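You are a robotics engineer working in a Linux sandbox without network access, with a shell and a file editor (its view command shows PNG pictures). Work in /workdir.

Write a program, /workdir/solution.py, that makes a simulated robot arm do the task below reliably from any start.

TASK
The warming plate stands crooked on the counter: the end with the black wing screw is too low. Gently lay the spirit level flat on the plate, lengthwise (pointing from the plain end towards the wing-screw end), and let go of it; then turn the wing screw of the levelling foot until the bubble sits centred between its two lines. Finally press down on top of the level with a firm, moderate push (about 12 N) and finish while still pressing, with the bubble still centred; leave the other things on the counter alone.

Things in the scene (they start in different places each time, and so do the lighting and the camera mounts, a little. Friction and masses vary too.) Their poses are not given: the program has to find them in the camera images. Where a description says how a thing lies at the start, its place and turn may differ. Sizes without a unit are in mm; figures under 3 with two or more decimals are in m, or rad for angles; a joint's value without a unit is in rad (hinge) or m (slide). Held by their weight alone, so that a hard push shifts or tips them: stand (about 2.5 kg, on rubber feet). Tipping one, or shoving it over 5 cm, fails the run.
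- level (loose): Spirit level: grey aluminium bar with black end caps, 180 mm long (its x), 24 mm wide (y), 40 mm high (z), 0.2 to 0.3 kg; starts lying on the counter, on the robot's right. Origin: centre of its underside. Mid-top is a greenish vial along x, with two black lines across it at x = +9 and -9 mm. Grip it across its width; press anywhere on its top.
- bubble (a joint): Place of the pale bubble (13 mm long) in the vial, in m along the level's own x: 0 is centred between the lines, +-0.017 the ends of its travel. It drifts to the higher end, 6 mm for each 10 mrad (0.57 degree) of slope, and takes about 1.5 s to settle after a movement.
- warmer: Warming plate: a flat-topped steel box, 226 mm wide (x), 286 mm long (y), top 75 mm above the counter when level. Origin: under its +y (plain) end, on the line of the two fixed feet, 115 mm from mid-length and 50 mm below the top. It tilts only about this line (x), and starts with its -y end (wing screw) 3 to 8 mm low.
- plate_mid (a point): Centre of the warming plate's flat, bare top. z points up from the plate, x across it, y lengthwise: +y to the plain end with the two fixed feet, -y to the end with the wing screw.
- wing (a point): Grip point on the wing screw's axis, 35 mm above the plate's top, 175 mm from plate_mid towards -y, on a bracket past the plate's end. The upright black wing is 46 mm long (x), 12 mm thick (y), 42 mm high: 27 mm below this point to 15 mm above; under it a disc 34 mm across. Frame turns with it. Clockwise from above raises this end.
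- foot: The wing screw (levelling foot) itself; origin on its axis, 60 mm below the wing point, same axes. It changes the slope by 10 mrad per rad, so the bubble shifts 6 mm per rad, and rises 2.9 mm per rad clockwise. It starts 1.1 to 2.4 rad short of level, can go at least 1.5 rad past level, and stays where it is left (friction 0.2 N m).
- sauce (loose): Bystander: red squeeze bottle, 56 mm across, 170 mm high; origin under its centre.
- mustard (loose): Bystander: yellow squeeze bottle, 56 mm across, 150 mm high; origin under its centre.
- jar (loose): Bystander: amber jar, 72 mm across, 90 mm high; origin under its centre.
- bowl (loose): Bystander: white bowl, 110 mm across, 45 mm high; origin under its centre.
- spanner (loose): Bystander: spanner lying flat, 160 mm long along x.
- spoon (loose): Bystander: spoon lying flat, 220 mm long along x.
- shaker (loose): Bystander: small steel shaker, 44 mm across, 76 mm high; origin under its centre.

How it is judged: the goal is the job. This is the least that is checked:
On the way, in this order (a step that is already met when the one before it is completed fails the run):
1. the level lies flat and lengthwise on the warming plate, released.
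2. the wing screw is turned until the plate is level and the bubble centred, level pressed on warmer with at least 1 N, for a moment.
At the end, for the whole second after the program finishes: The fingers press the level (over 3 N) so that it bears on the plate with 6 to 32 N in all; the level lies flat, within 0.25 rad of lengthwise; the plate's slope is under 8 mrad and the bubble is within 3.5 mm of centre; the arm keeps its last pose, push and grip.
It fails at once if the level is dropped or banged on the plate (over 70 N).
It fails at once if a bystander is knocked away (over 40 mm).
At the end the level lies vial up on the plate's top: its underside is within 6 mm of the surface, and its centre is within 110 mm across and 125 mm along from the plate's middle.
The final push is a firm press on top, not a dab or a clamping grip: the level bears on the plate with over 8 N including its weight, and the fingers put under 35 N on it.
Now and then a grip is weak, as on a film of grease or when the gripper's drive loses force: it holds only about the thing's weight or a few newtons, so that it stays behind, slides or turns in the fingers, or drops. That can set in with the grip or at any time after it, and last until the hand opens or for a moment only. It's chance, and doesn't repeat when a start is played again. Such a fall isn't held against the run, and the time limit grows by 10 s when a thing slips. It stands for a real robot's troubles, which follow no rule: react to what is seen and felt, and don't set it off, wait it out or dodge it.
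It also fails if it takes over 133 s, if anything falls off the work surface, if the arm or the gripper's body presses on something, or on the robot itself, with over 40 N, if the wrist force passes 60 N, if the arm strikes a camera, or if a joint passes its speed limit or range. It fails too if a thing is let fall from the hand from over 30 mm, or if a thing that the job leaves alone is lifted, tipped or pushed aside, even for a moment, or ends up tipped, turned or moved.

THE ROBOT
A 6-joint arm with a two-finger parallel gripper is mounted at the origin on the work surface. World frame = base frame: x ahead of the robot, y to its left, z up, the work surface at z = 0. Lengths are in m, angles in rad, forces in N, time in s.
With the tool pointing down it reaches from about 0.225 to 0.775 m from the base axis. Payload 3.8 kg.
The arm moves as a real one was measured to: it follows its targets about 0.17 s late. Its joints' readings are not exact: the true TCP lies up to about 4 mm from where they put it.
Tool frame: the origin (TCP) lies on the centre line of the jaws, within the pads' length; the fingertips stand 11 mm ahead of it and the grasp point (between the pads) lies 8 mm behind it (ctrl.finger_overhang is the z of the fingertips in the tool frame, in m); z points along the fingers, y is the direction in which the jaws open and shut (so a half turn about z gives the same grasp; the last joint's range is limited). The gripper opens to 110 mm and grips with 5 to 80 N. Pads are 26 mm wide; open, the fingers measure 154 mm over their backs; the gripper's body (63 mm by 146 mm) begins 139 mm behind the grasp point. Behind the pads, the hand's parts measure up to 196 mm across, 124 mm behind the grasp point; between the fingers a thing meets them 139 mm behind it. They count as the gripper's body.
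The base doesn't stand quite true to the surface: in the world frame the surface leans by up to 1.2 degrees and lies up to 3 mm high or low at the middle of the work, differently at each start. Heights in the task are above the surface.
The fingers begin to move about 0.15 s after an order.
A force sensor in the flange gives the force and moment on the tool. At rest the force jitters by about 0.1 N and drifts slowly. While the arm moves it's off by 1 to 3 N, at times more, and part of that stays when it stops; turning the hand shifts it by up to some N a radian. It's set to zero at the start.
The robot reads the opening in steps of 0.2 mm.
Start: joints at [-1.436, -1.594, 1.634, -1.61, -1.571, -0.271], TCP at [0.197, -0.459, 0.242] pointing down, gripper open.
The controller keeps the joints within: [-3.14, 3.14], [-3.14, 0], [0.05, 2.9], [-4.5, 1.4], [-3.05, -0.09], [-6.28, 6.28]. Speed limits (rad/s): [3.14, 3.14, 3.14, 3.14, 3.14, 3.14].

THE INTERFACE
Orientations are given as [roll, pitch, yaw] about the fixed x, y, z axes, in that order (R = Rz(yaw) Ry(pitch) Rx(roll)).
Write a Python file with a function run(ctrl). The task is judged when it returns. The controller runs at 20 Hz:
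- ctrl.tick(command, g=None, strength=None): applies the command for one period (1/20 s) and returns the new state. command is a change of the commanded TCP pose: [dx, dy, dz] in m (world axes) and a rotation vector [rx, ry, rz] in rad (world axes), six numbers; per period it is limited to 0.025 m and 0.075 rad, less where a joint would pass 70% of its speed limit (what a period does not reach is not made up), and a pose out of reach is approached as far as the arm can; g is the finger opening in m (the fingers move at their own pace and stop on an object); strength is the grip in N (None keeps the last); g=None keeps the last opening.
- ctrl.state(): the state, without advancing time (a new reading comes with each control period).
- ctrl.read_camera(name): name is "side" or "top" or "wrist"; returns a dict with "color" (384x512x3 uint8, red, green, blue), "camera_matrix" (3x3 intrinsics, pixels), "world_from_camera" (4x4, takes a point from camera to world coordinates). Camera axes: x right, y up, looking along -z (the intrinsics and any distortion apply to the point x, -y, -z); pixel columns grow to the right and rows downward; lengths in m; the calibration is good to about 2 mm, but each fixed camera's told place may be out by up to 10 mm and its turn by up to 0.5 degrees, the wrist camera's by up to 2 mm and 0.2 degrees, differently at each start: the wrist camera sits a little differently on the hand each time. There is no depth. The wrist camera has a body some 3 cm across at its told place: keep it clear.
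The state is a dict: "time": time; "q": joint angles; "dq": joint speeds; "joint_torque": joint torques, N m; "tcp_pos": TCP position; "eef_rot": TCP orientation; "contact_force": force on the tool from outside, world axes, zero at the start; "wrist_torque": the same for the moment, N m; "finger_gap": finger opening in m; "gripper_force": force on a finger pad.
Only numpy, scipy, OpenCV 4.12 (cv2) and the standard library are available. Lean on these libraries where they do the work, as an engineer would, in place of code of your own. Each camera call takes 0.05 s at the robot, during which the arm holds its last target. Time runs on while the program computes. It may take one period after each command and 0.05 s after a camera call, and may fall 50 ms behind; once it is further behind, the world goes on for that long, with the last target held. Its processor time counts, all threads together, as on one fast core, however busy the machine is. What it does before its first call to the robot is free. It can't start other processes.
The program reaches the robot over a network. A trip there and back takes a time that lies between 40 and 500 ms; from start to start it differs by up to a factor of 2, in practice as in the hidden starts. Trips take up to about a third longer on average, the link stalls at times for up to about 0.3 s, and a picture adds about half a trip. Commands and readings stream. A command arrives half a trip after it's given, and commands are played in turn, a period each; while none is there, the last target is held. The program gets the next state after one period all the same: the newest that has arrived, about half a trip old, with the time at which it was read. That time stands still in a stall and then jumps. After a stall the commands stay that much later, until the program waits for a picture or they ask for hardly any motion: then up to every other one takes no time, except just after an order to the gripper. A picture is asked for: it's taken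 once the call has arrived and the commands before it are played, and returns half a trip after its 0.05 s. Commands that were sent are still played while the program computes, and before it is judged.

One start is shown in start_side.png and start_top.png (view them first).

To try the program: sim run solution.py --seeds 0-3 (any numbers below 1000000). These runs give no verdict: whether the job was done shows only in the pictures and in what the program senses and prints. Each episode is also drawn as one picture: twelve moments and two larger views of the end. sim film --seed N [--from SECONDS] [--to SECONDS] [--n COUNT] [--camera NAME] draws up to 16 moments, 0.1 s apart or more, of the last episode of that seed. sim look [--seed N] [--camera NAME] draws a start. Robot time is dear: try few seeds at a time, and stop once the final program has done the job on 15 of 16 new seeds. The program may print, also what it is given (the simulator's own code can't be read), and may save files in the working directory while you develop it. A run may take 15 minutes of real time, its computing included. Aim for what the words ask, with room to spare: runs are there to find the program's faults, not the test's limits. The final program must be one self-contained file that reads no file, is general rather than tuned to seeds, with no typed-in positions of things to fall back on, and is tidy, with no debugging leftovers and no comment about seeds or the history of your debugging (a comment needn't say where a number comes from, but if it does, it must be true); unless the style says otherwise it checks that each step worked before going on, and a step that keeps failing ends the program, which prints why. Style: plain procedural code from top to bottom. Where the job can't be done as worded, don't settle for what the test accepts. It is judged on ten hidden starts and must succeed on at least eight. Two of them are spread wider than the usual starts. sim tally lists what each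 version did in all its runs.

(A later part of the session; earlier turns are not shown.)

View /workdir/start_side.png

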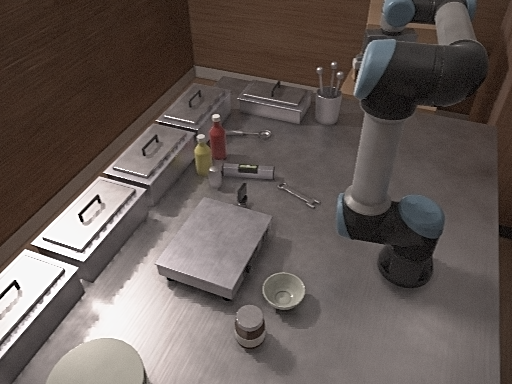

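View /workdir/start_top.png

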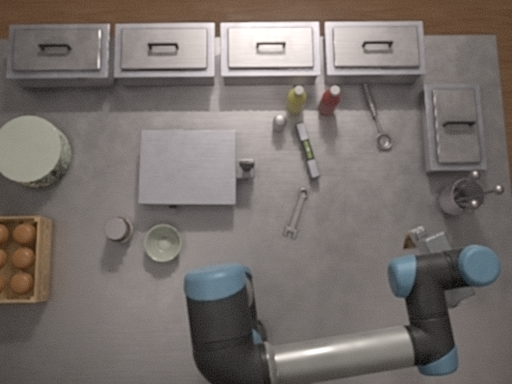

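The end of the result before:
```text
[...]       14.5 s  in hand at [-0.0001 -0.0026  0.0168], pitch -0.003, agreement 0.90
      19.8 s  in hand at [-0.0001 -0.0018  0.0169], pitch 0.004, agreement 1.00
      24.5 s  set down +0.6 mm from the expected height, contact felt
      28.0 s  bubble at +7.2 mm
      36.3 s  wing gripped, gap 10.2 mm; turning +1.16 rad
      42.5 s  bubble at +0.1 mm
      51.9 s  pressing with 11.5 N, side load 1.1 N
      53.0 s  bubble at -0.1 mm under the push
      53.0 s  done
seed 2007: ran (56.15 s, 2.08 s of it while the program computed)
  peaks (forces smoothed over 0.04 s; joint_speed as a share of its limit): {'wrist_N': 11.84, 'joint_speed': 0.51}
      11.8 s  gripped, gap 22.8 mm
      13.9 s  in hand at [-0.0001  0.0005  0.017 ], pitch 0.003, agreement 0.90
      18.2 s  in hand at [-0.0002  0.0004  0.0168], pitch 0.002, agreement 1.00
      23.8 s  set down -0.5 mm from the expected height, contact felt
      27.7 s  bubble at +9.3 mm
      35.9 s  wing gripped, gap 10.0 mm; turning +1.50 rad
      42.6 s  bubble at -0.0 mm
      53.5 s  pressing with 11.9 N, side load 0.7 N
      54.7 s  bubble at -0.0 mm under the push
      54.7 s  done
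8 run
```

```bash
cd /workdir; grep -A14 "seed 2002: ran" f2.txt | grep -E "plate at|laid|close up"; grep -A14 "seed 1003: ran" f1.txt | grep -E "plate at|laid|close up"; sim film --seed 2002 --from 19.0 --to 22.0 --n 16 --camera wrist; sim film --seed 1003 --from 20.6 --to 23.6 --n 16 --camera wrist
```

```text
       4.4 s  plate at [0.5241 0.111  0.0739], tilt [0.022 0.015], agreement 0.99
      10.3 s  close up at [ 0.4864 -0.2922  0.0424], agreement 0.95
      23.2 s  laid at [0.5261 0.1093 0.1153], agreement 0.95
       4.7 s  plate at [0.6089 0.2045 0.0744], tilt [ 0.039 -0.013], agreement 0.99
      11.1 s  close up at [ 0.4174 -0.365   0.0382], agreement 1.00
      24.7 s  laid at [0.6099 0.2031 0.1159], agreement 0.92
picture: /workdir/pics/part_1_2002.png
picture: /workdir/pics/part_2_1003.png
```

View /workdir/pics/part_1_2002.png

```bash
cd /workdir; cat solution.py rec.py > dev.py; sim run dev.py --seeds 2002 | tee o.txt | grep -E "peaks|hand|set down|done|data"; python3 - <<'E'
import pickle,numpy as np,re
np.set_printoptions(precision=2,suppress=True,linewidth=150)
log,pics=pickle.load(open(re.search(r'data/\S+',open('o.txt').read()).group(),'rb'))
for c,g,s in log:
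    if 18.6<s['time']<22: print(round(s['time'],2),g,s['tcp_pos'][2].round(4),s['contact_force'],round(s['finger_gap'],4),round(s['gripper_force'],2))
E
```

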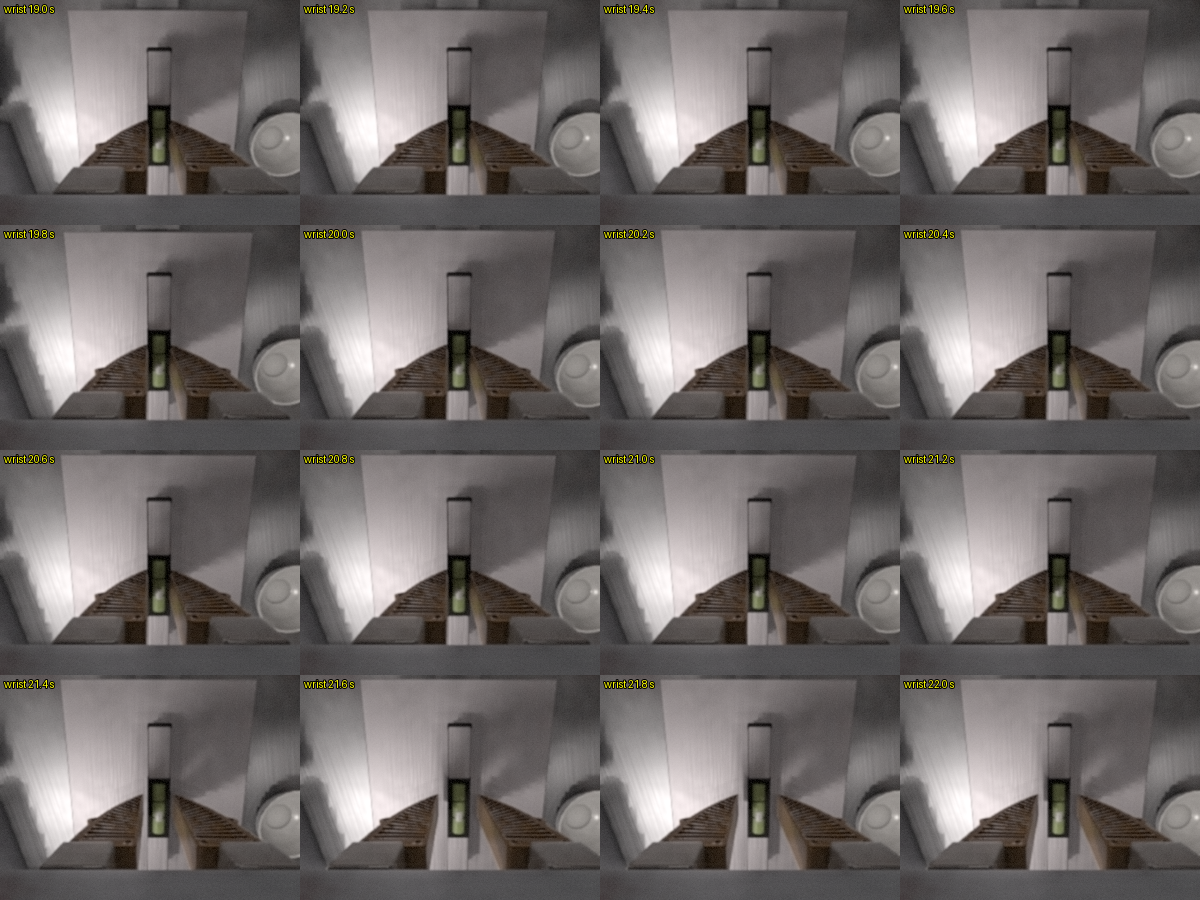

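```text
  peaks (forces smoothed over 0.04 s; joint_speed as a share of its limit): {'wrist_N': 11.84, 'joint_speed': 0.55}
      14.2 s  in hand at [-0.0002 -0.0025  0.0166], pitch -0.006, agreement 0.97
      18.6 s  in hand at [-0.0002 -0.0025  0.0165], pitch -0.008, agreement 1.00
      23.9 s  set down +0.7 mm from the expected height, contact felt
      53.8 s  done
    data/r_1799222873618.pkl
18.63 0.0 0.1266 [ 0.21  0.38 -2.89] 0.0227 20.0
18.68 0.0 0.1266 [ 0.55  0.18 -2.41] 0.0227 20.0
18.73 0.0 0.1266 [ 0.49  0.17 -2.73] 0.0227 20.0
18.78 0.0 0.1266 [ 0.56 -0.17 -2.71] 0.0227 20.0
18.83 0.0 0.1266 [ 0.28  0.14 -2.63] 0.0227 20.0
18.88 0.0 0.1266 [ 0.78  0.1  -2.7 ] 0.0227 20.0
18.93 0.0 0.1266 [ 0.73  0.43 -2.89] 0.0227 20.0
18.98 0.0 0.1266 [ 0.54 -0.17 -2.69] 0.0227 20.0
19.03 0.0 0.1266 [ 0.57  0.32 -2.76] 0.0227 20.0
19.08 0.0 0.1266 [ 0.25 -0.07 -2.76] 0.0227 20.0
19.13 0.0 0.1266 [ 0.23 -0.15 -3.01] 0.0232 12.01
19.18 0.0 0.1266 [ 0.27  0.39 -2.84] 0.0232 12.0
19.23 0.0 0.1266 [ 0.7   0.4  -2.91] 0.0232 12.0
19.28 0.0 0.1265 [ 0.6   0.3  -2.51] 0.0232 12.0
19.33 0.0 0.1263 [ 0.64  0.27 -2.48] 0.0232 12.0
19.38 0.0 0.126 [ 0.35  0.52 -2.86] 0.0232 12.0
19.43 0.0 0.1253 [ 0.04  0.17 -2.61] 0.0232 12.0
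19.48 0.0 0.1242 [ 0.68  0.11 -2.46] 0.0232 12.0
19.53 0.0 0.1229 [ 0.35  0.55 -2.42] 0.0232 12.0
19.58 0.0 0.1212 [ 0.02 -0.03 -1.69] 0.0232 12.0
19.63 0.0 0.1193 [-0.07  0.11 -1.98] 0.0232 12.0
19.68 0.0 0.1172 [ 0.04  0.05 -2.79] 0.0232 12.0
19.73 0.0 0.1151 [ 0.25  0.01 -2.92] 0.0232 12.0
19.78 0.0 0.1133 [ 0.39  0.4  -2.1 ] 0.0232 12.0
19.83 0.0 0.1116 [ 0.3   0.48 -2.37] 0.0232 12.0
19.88 0.0 0.1102 [ 0.46  0.89 -1.68] 0.0232 12.0
19.93 0.0 0.1092 [ 0.26  0.52 -2.07] 0.0232 12.0
19.98 0.0 0.1085 [-0.32  0.4  -2.45] 0.0232 12.0
20.03 0.0 0.1081 [-0.21  0.91 -2.46] 0.0232 12.0
20.08 0.0 0.1079 [-0.12  0.51 -2.62] 0.0232 12.0
20.13 0.0 0.1078 [ 0.14  0.17 -2.35] 0.0232 12.0
20.18 0.0 0.1077 [-0.18  0.4  -2.08] 0.0232 12.0
20.23 0.0 0.1077 [-0.33  0.67 -2.58] 0.0232 12.0
20.28 0.0 0.1076 [ 0.1   0.22 -2.42] 0.0232 12.0
20.33 0.0 0.1076 [-0.12  0.19 -2.19] 0.0232 12.0
20.38 0.0 0.1076 [-0.16  0.2  -2.12] 0.0232 12.0
20.43 0.0 0.1076 [ 0.07  0.42 -2.04] 0.0232 12.0
20.48 0.0 0.1076 [ 0.08  0.53 -2.31] 0.0232 12.0
20.53 0.0 0.1076 [-0.06  0.47 -2.16] 0.0232 12.0
20.58 0.0 0.1076 [-0.05  0.16 -2.12] 0.0232 12.0
20.63 0.0 0.1076 [-0.01  0.39 -2.28] 0.0232 12.0
20.68 0.0 0.1075 [-0.08 -0.02 -2.38] 0.0232 12.0
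20.73 0.0 0.1074 [ 0.01  0.27 -2.04] 0.0232 12.0
20.78 0.0 0.1072 [-0.26  0.56 -2.37] 0.0232 12.0
20.83 0.0 0.107 [ 0.16 -0.   -2.3 ] 0.0232 12.0
20.88 0.0 0.1067 [ 0.27  0.21 -2.31] 0.0232 12.0
20.93 0.0 0.1065 [ 0.32  0.4  -2.11] 0.0232 12.0
20.98 0.0 0.1064 [ 0.5   0.12 -2.17] 0.0232 12.0
21.03 0.0 0.1063 [-0.05  0.24 -1.91] 0.0232 12.0
21.08 0.0 0.1062 [ 0.03  0.23 -2.07] 0.0232 12.0
21.13 0.0 0.1062 [ 0.05  0.47 -1.99] 0.0232 12.0
21.18 0.0 0.1061 [ 0.1  0.4 -2.4] 0.0232 12.0
21.23 0.0 0.1059 [ 0.    0.44 -2.27] 0.0232 12.0
21.28 0.0 0.1058 [ 0.05 -0.08 -2.25] 0.0232 12.0
21.33 0.0 0.1055 [-0.37  0.35 -2.06] 0.0232 12.0
21.38 0.0 0.1053 [ 0.44  0.52 -2.03] 0.0232 12.0
21.43 0.0 0.1052 [ 0.26  0.55 -2.09] 0.0232 12.0
21.48 0.0 0.105 [-0.19  0.63 -2.11] 0.0232 12.0
21.53 0.0 0.1049 [-0.15  0.26 -2.19] 0.0232 12.0
21.58 0.0 0.1048 [-0.11  0.17 -1.93] 0.0232 12.0
21.63 0.0 0.1048 [-0.03  0.34 -2.05] 0.0232 12.0
21.68 0.0 0.1046 [ 0.06  0.37 -1.9 ] 0.0232 12.0
21.73 0.0 0.1045 [ 0.03  0.22 -2.15] 0.0232 12.0
21.78 0.0 0.1043 [-0.3   0.44 -2.15] 0.0232 12.0
21.83 0.0 0.1041 [ 0.14  0.23 -2.27] 0.0232 12.0
21.88 0.0 0.104 [-0.03  0.32 -2.35] 0.0232 12.0
21.93 0.0 0.1038 [-0.2   0.49 -2.43] 0.0232 12.0
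21.98 0.0 0.1037 [-0.16  0.4  -2.24] 0.0232 12.0
```

```bash
cd /workdir; python3 - <<'E'
import cv2,numpy as np
rows=[]
for f in ('pics/part_1_2002.png','pics/part_2_1003.png'):
    im=cv2.imread(f); rows.append(np.hstack([cv2.resize(im[r*225+35:r*225+195,c*300+140:c*300+178],None,fx=3,fy=3,interpolation=cv2.INTER_CUBIC) for r in range(4) for c in range(4)]))
cv2.imwrite('a.png',np.vstack(rows))
E
```

View /workdir/a.png

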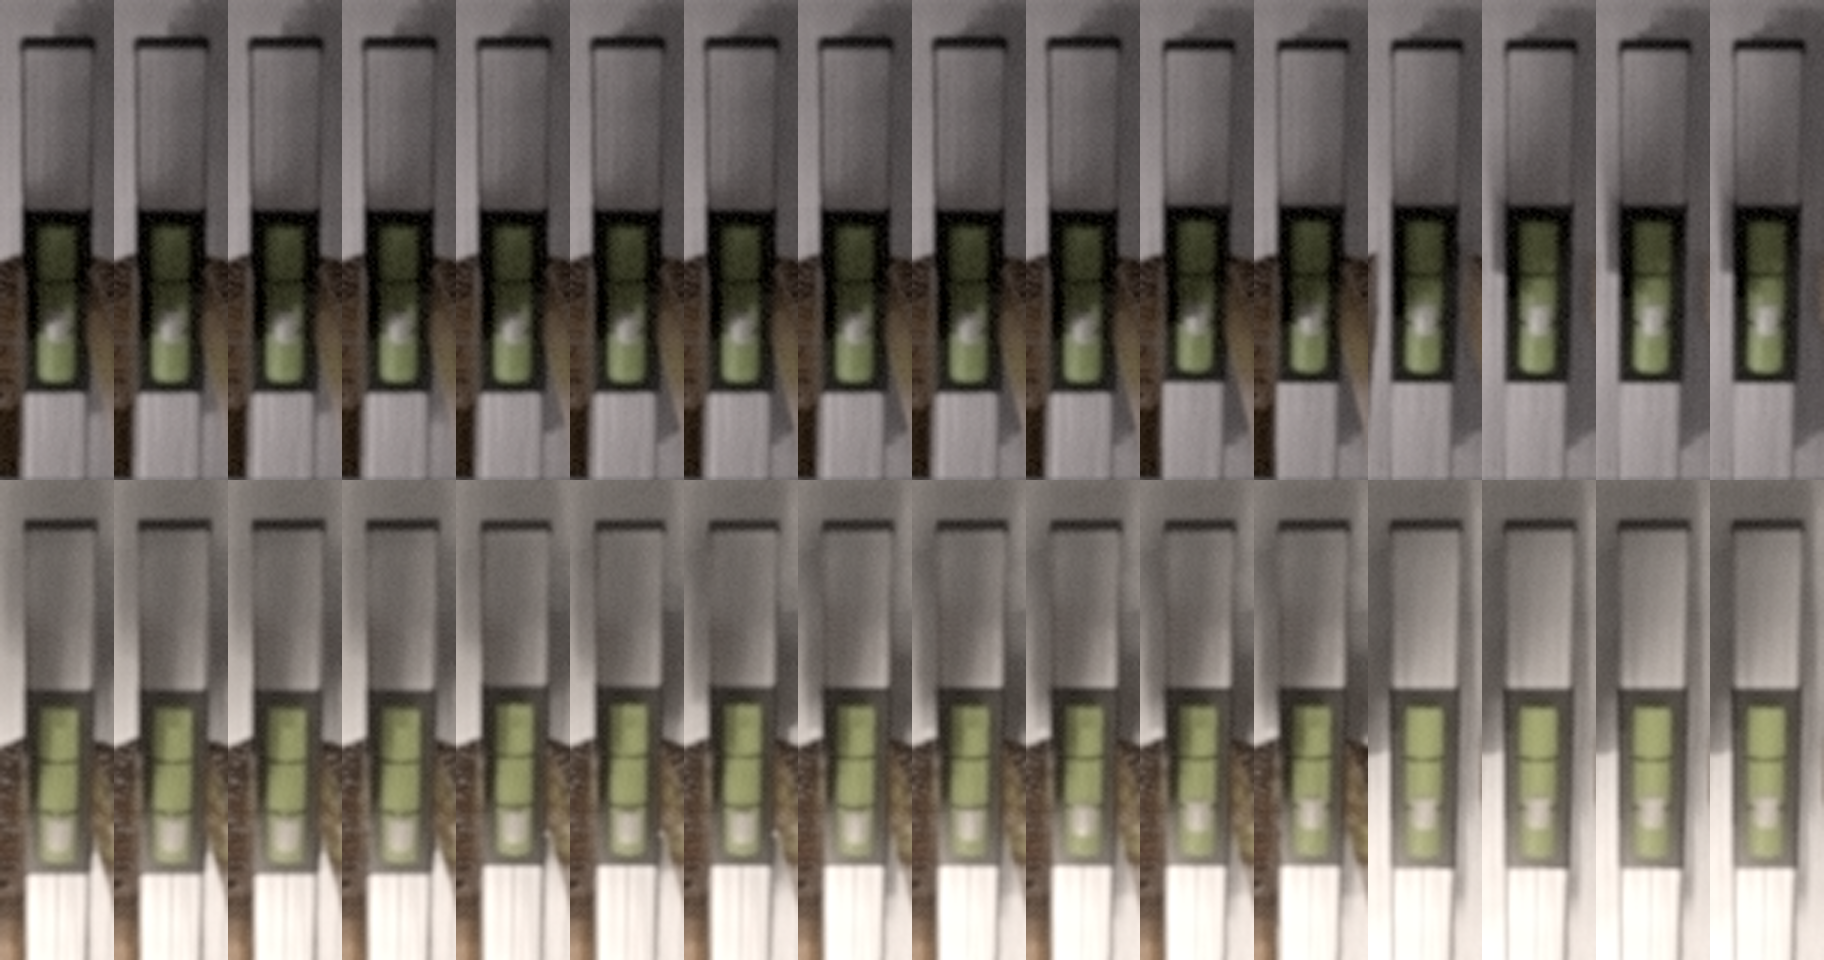

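```bash
cd /workdir; sim run solution.py --seeds 2008-2015 > f3.txt; grep -vE "level at|close up|plate at|wing at|drawn|laid|printed|in hand" f3.txt; sim tally | tail -8
python3 - <<'E'
import cv2,numpy as np,re,subprocess
fs=re.findall(r'seed (\d+) drawn, picture: (\S+)',open('f2.txt').read()+open('f3.txt').read()); out=[];dif=[]
for s,f in fs:
    im=cv2.imread(f); w=im[675:,:600]; t=cv2.resize(im[675:,600:],(512,384),interpolation=cv2.INTER_AREA)
    p=subprocess.run(['sim','look','--seed',s,'--camera','top'],capture_output=True,text=True).stdout.split()[-1]
    a=cv2.imread(p); g=lambda x:cv2.cvtColor(x,cv2.COLOR_BGR2GRAY).astype(np.float32); A,T=g(a),g(t); T*=np.median(A)/np.median(T)
    d=np.dstack([A,T,T]).clip(0,255).astype(np.uint8)[70:280,80:430]
    out.append(cv2.putText(np.hstack([w[70:280,250:390],d]),s,(2,16),0,.55,(0,255,255),2))
cv2.imwrite('m.png',np.vstack([np.hstack(out[i:i+4]) for i in range(0,16,4)]))
E
```

View /workdir/m.png

```text
seed 2008: ran (56.63 s, 2.22 s of it while the program computed)
  peaks (forces smoothed over 0.04 s; joint_speed as a share of its limit): {'wrist_N': 11.81, 'joint_speed': 0.56}
      12.0 s  gripped, gap 22.8 mm
      22.9 s  set down +3.5 mm from the expected height, contact felt
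      26.3 s  bubble at +15.0 mm
      34.6 s  wing gripped, gap 9.8 mm; turning +2.42 rad
      42.3 s  bubble at +0.1 mm
      54.1 s  pressing with 11.7 N, side load 0.8 N
      55.2 s  bubble at -0.3 mm under the push
      55.2 s  done
seed 2009: ran (61.36 s, 2.14 s of it while the program computed)
  peaks (forces smoothed over 0.04 s; joint_speed as a share of its limit): {'wrist_N': 11.66, 'joint_speed': 0.55}
      13.0 s  gripped, gap 22.8 mm
      26.5 s  set down -0.1 mm from the expected height, contact felt
      30.5 s  bubble at +11.2 mm
      39.0 s  wing gripped, gap 10.0 mm; turning +1.81 rad
      46.3 s  bubble at +0.1 mm
      58.6 s  pressing with 12.0 N, side load 0.5 N
      59.9 s  bubble at -0.0 mm under the push
      59.9 s  done
seed 2010: ran (59.01 s, 2.1 s of it while the program computed)
  peaks (forces smoothed over 0.04 s; joint_speed as a share of its limit): {'wrist_N': 11.72, 'joint_speed': 0.56}
      13.2 s  gripped, gap 22.8 mm
      25.9 s  set down -0.4 mm from the expected height, contact felt
      29.6 s  bubble at +13.2 mm
      38.2 s  wing gripped, gap 10.0 mm; turning +2.13 rad
      45.6 s  bubble at +0.4 mm
      56.4 s  pressing with 11.5 N, side load 0.5 N
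      57.6 s  bubble at +0.2 mm under the push
      57.6 s  done
seed 2011: ran (57.32 s, 2.13 s of it while the program computed)
  peaks (forces smoothed over 0.04 s; joint_speed as a share of its limit): {'wrist_N': 11.55, 'joint_speed': 0.58}
      12.8 s  gripped, gap 22.8 mm
      25.6 s  set down -0.3 mm from the expected height, contact felt
      29.5 s  bubble at +14.3 mm
      38.3 s  wing gripped, gap 10.0 mm; turning +2.31 rad
      46.1 s  bubble at +0.2 mm
      54.6 s  pressing with 11.4 N, side load 1.9 N
      55.9 s  bubble at +0.2 mm under the push
      55.9 s  done
seed 2012: ran (59.62 s, 2.1 s of it while the program computed)
  peaks (forces smoothed over 0.04 s; joint_speed as a share of its limit): {'wrist_N': 11.77, 'joint_speed': 0.54}
      13.0 s  gripped, gap 22.8 mm
      26.5 s  set down -0.7 mm from the expected height, contact felt
      30.4 s  bubble at +12.2 mm
      38.8 s  wing gripped, gap 10.0 mm; turning +1.97 rad
      46.2 s  bubble at +0.1 mm
      56.9 s  pressing with 11.3 N, side load 1.3 N
      58.2 s  bubble at -0.0 mm under the push
      58.2 s  done
seed 2013: ran (58.78 s, 2.13 s of it while the program computed)
  peaks (forces smoothed over 0.04 s; joint_speed as a share of its limit): {'wrist_N': 11.59, 'joint_speed': 0.53}
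      12.9 s  gripped, gap 22.8 mm
      25.8 s  set down +0.5 mm from the expected height, contact felt
      29.8 s  bubble at +7.5 mm
      38.4 s  wing gripped, gap 10.2 mm; turning +1.21 rad
      45.0 s  bubble at -0.1 mm
      56.0 s  pressing with 11.3 N, side load 0.8 N
      57.3 s  bubble at -0.3 mm under the push
      57.3 s  done
seed 2014: ran (63.97 s, 2.67 s of it while the program computed)
  peaks (forces smoothed over 0.04 s; joint_speed as a share of its limit): {'wrist_N': 11.71, 'joint_speed': 0.52}
      12.4 s  gripped, gap 22.8 mm
      13.3 s  the level slipped on lifting
      20.0 s  gripped, gap 22.8 mm
      31.4 s  set down -0.5 mm from the expected height, contact felt
      35.1 s  bubble at +8.5 mm
      43.6 s  wing gripped, gap 9.8 mm; turning +1.37 rad
      50.2 s  bubble at +0.1 mm
      61.3 s  pressing with 11.4 N, side load 0.4 N
      62.5 s  bubble at -0.0 mm under the push
      62.5 s  done
seed 2015: ran (59.89 s, 2.14 s of it while the program computed)
  peaks (forces smoothed over 0.04 s; joint_speed as a share of its limit): {'wrist_N': 11.99, 'joint_speed': 0.52}
      12.8 s  gripped, gap 22.8 mm
      25.4 s  set down -1.3 mm from the expected height, contact felt
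      29.3 s  bubble at +13.3 mm
      38.0 s  wing gripped, gap 10.0 mm; turning +2.15 rad
      45.5 s  bubble at +0.4 mm
      57.2 s  pressing with 11.9 N, side load 0.6 N
      58.4 s  bubble at +0.2 mm under the push
      58.4 s  done
8 run
version 7, devB.py: 1 runs, on seeds 15; peak wrist force 4 N, highest fall 79 mm, largest shift of a thing to be left alone 0 mm
version 8, devC.py: 1 runs, on seeds 16; peak wrist force 12 N, highest fall 0 mm, largest shift of a thing to be left alone 0 mm
version 9, dev.py: 3 runs, on seeds 34,41,54; peak wrist force 12 N, highest fall 0 mm, largest shift of a thing to be left alone 0 mm
version 10, devB.py: 1 runs, on seeds 15; peak wrist force 12 N, highest fall 59 mm, largest shift of a thing to be left alone 3 mm
version 11, devC.py: 1 runs, on seeds 25; peak wrist force 12 N, highest fall 7 mm, largest shift of a thing to be left alone 0 mm
version 12, solution.py: 8 runs, on seeds 1000-1007; peak wrist force 16 N, highest fall 0 mm, largest shift of a thing to be left alone 0 mm
version 13, solution.py as it stands: 16 runs, on seeds 2000-2015; peak wrist force 12 N, highest fall 0 mm, largest shift of a thing to be left alone 0 mm
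version 14, dev.py: 1 runs, on seeds 2002; peak wrist force 12 N, highest fall 0 mm, largest shift of a thing to be left alone 0 mm
```

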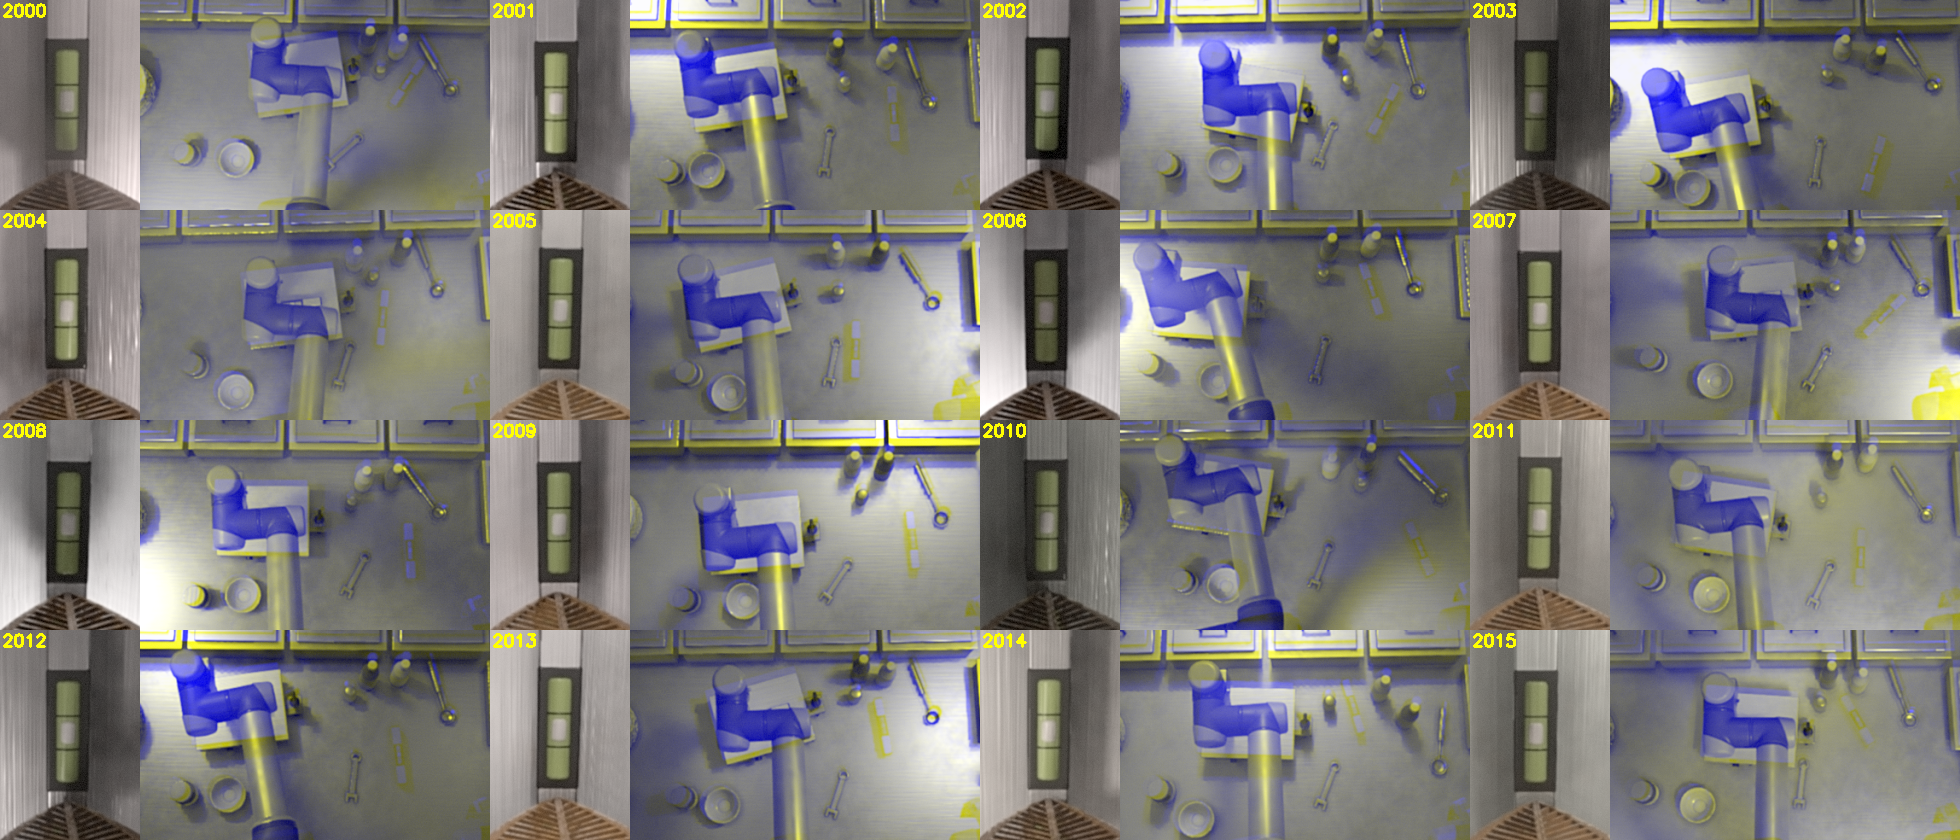

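```bash
cd /workdir; sim tally; rm -rf dev*.py t[0-9].py probe*.py vis.py lib.py rec.py inj.py show.py data a.png m.png f?.txt o.txt __pycache__; ls; grep -n "^import\|^from\|open(" solution.py
```

```text
versions 1-2: 2 runs
version 3, dev.py: 1 runs, on seeds 0; peak wrist force 13 N, highest fall 0 mm, largest shift of a thing to be left alone 0 mm
version 4, dev.py: 5 runs, on seeds 1-5; peak wrist force 12 N, highest fall 0 mm, largest shift of a thing to be left alone 0 mm
version 5, dev.py: 8 runs, on seeds 6-13; peak wrist force 12 N, highest fall 0 mm, largest shift of a thing to be left alone 0 mm
version 6, devA.py: 1 runs, on seeds 14; peak wrist force 12 N, highest fall 0 mm, largest shift of a thing to be left alone 0 mm
version 7, devB.py: 1 runs, on seeds 15; peak wrist force 4 N, highest fall 79 mm, largest shift of a thing to be left alone 0 mm
version 8, devC.py: 1 runs, on seeds 16; peak wrist force 12 N, highest fall 0 mm, largest shift of a thing to be left alone 0 mm
version 9, dev.py: 3 runs, on seeds 34,41,54; peak wrist force 12 N, highest fall 0 mm, largest shift of a thing to be left alone 0 mm
version 10, devB.py: 1 runs, on seeds 15; peak wrist force 12 N, highest fall 59 mm, largest shift of a thing to be left alone 3 mm
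version 11, devC.py: 1 runs, on seeds 25; peak wrist force 12 N, highest fall 7 mm, largest shift of a thing to be left alone 0 mm
version 12, solution.py: 8 runs, on seeds 1000-1007; peak wrist force 16 N, highest fall 0 mm, largest shift of a thing to be left alone 0 mm
version 13, solution.py as it stands: 16 runs, on seeds 2000-2015; peak wrist force 12 N, highest fall 0 mm, largest shift of a thing to be left alone 0 mm
version 14, dev.py: 1 runs, on seeds 2002; peak wrist force 12 N, highest fall 0 mm, largest shift of a thing to be left alone 0 mm
pics
solution.py
start_side.png
start_top.png
6:import itertools
8:import cv2
9:import numpy as np
10:from scipy.ndimage import gaussian_filter1d, map_coordinates
11:from scipy.optimize import least_squares
12:from scipy.spatial.transform import Rotation
```

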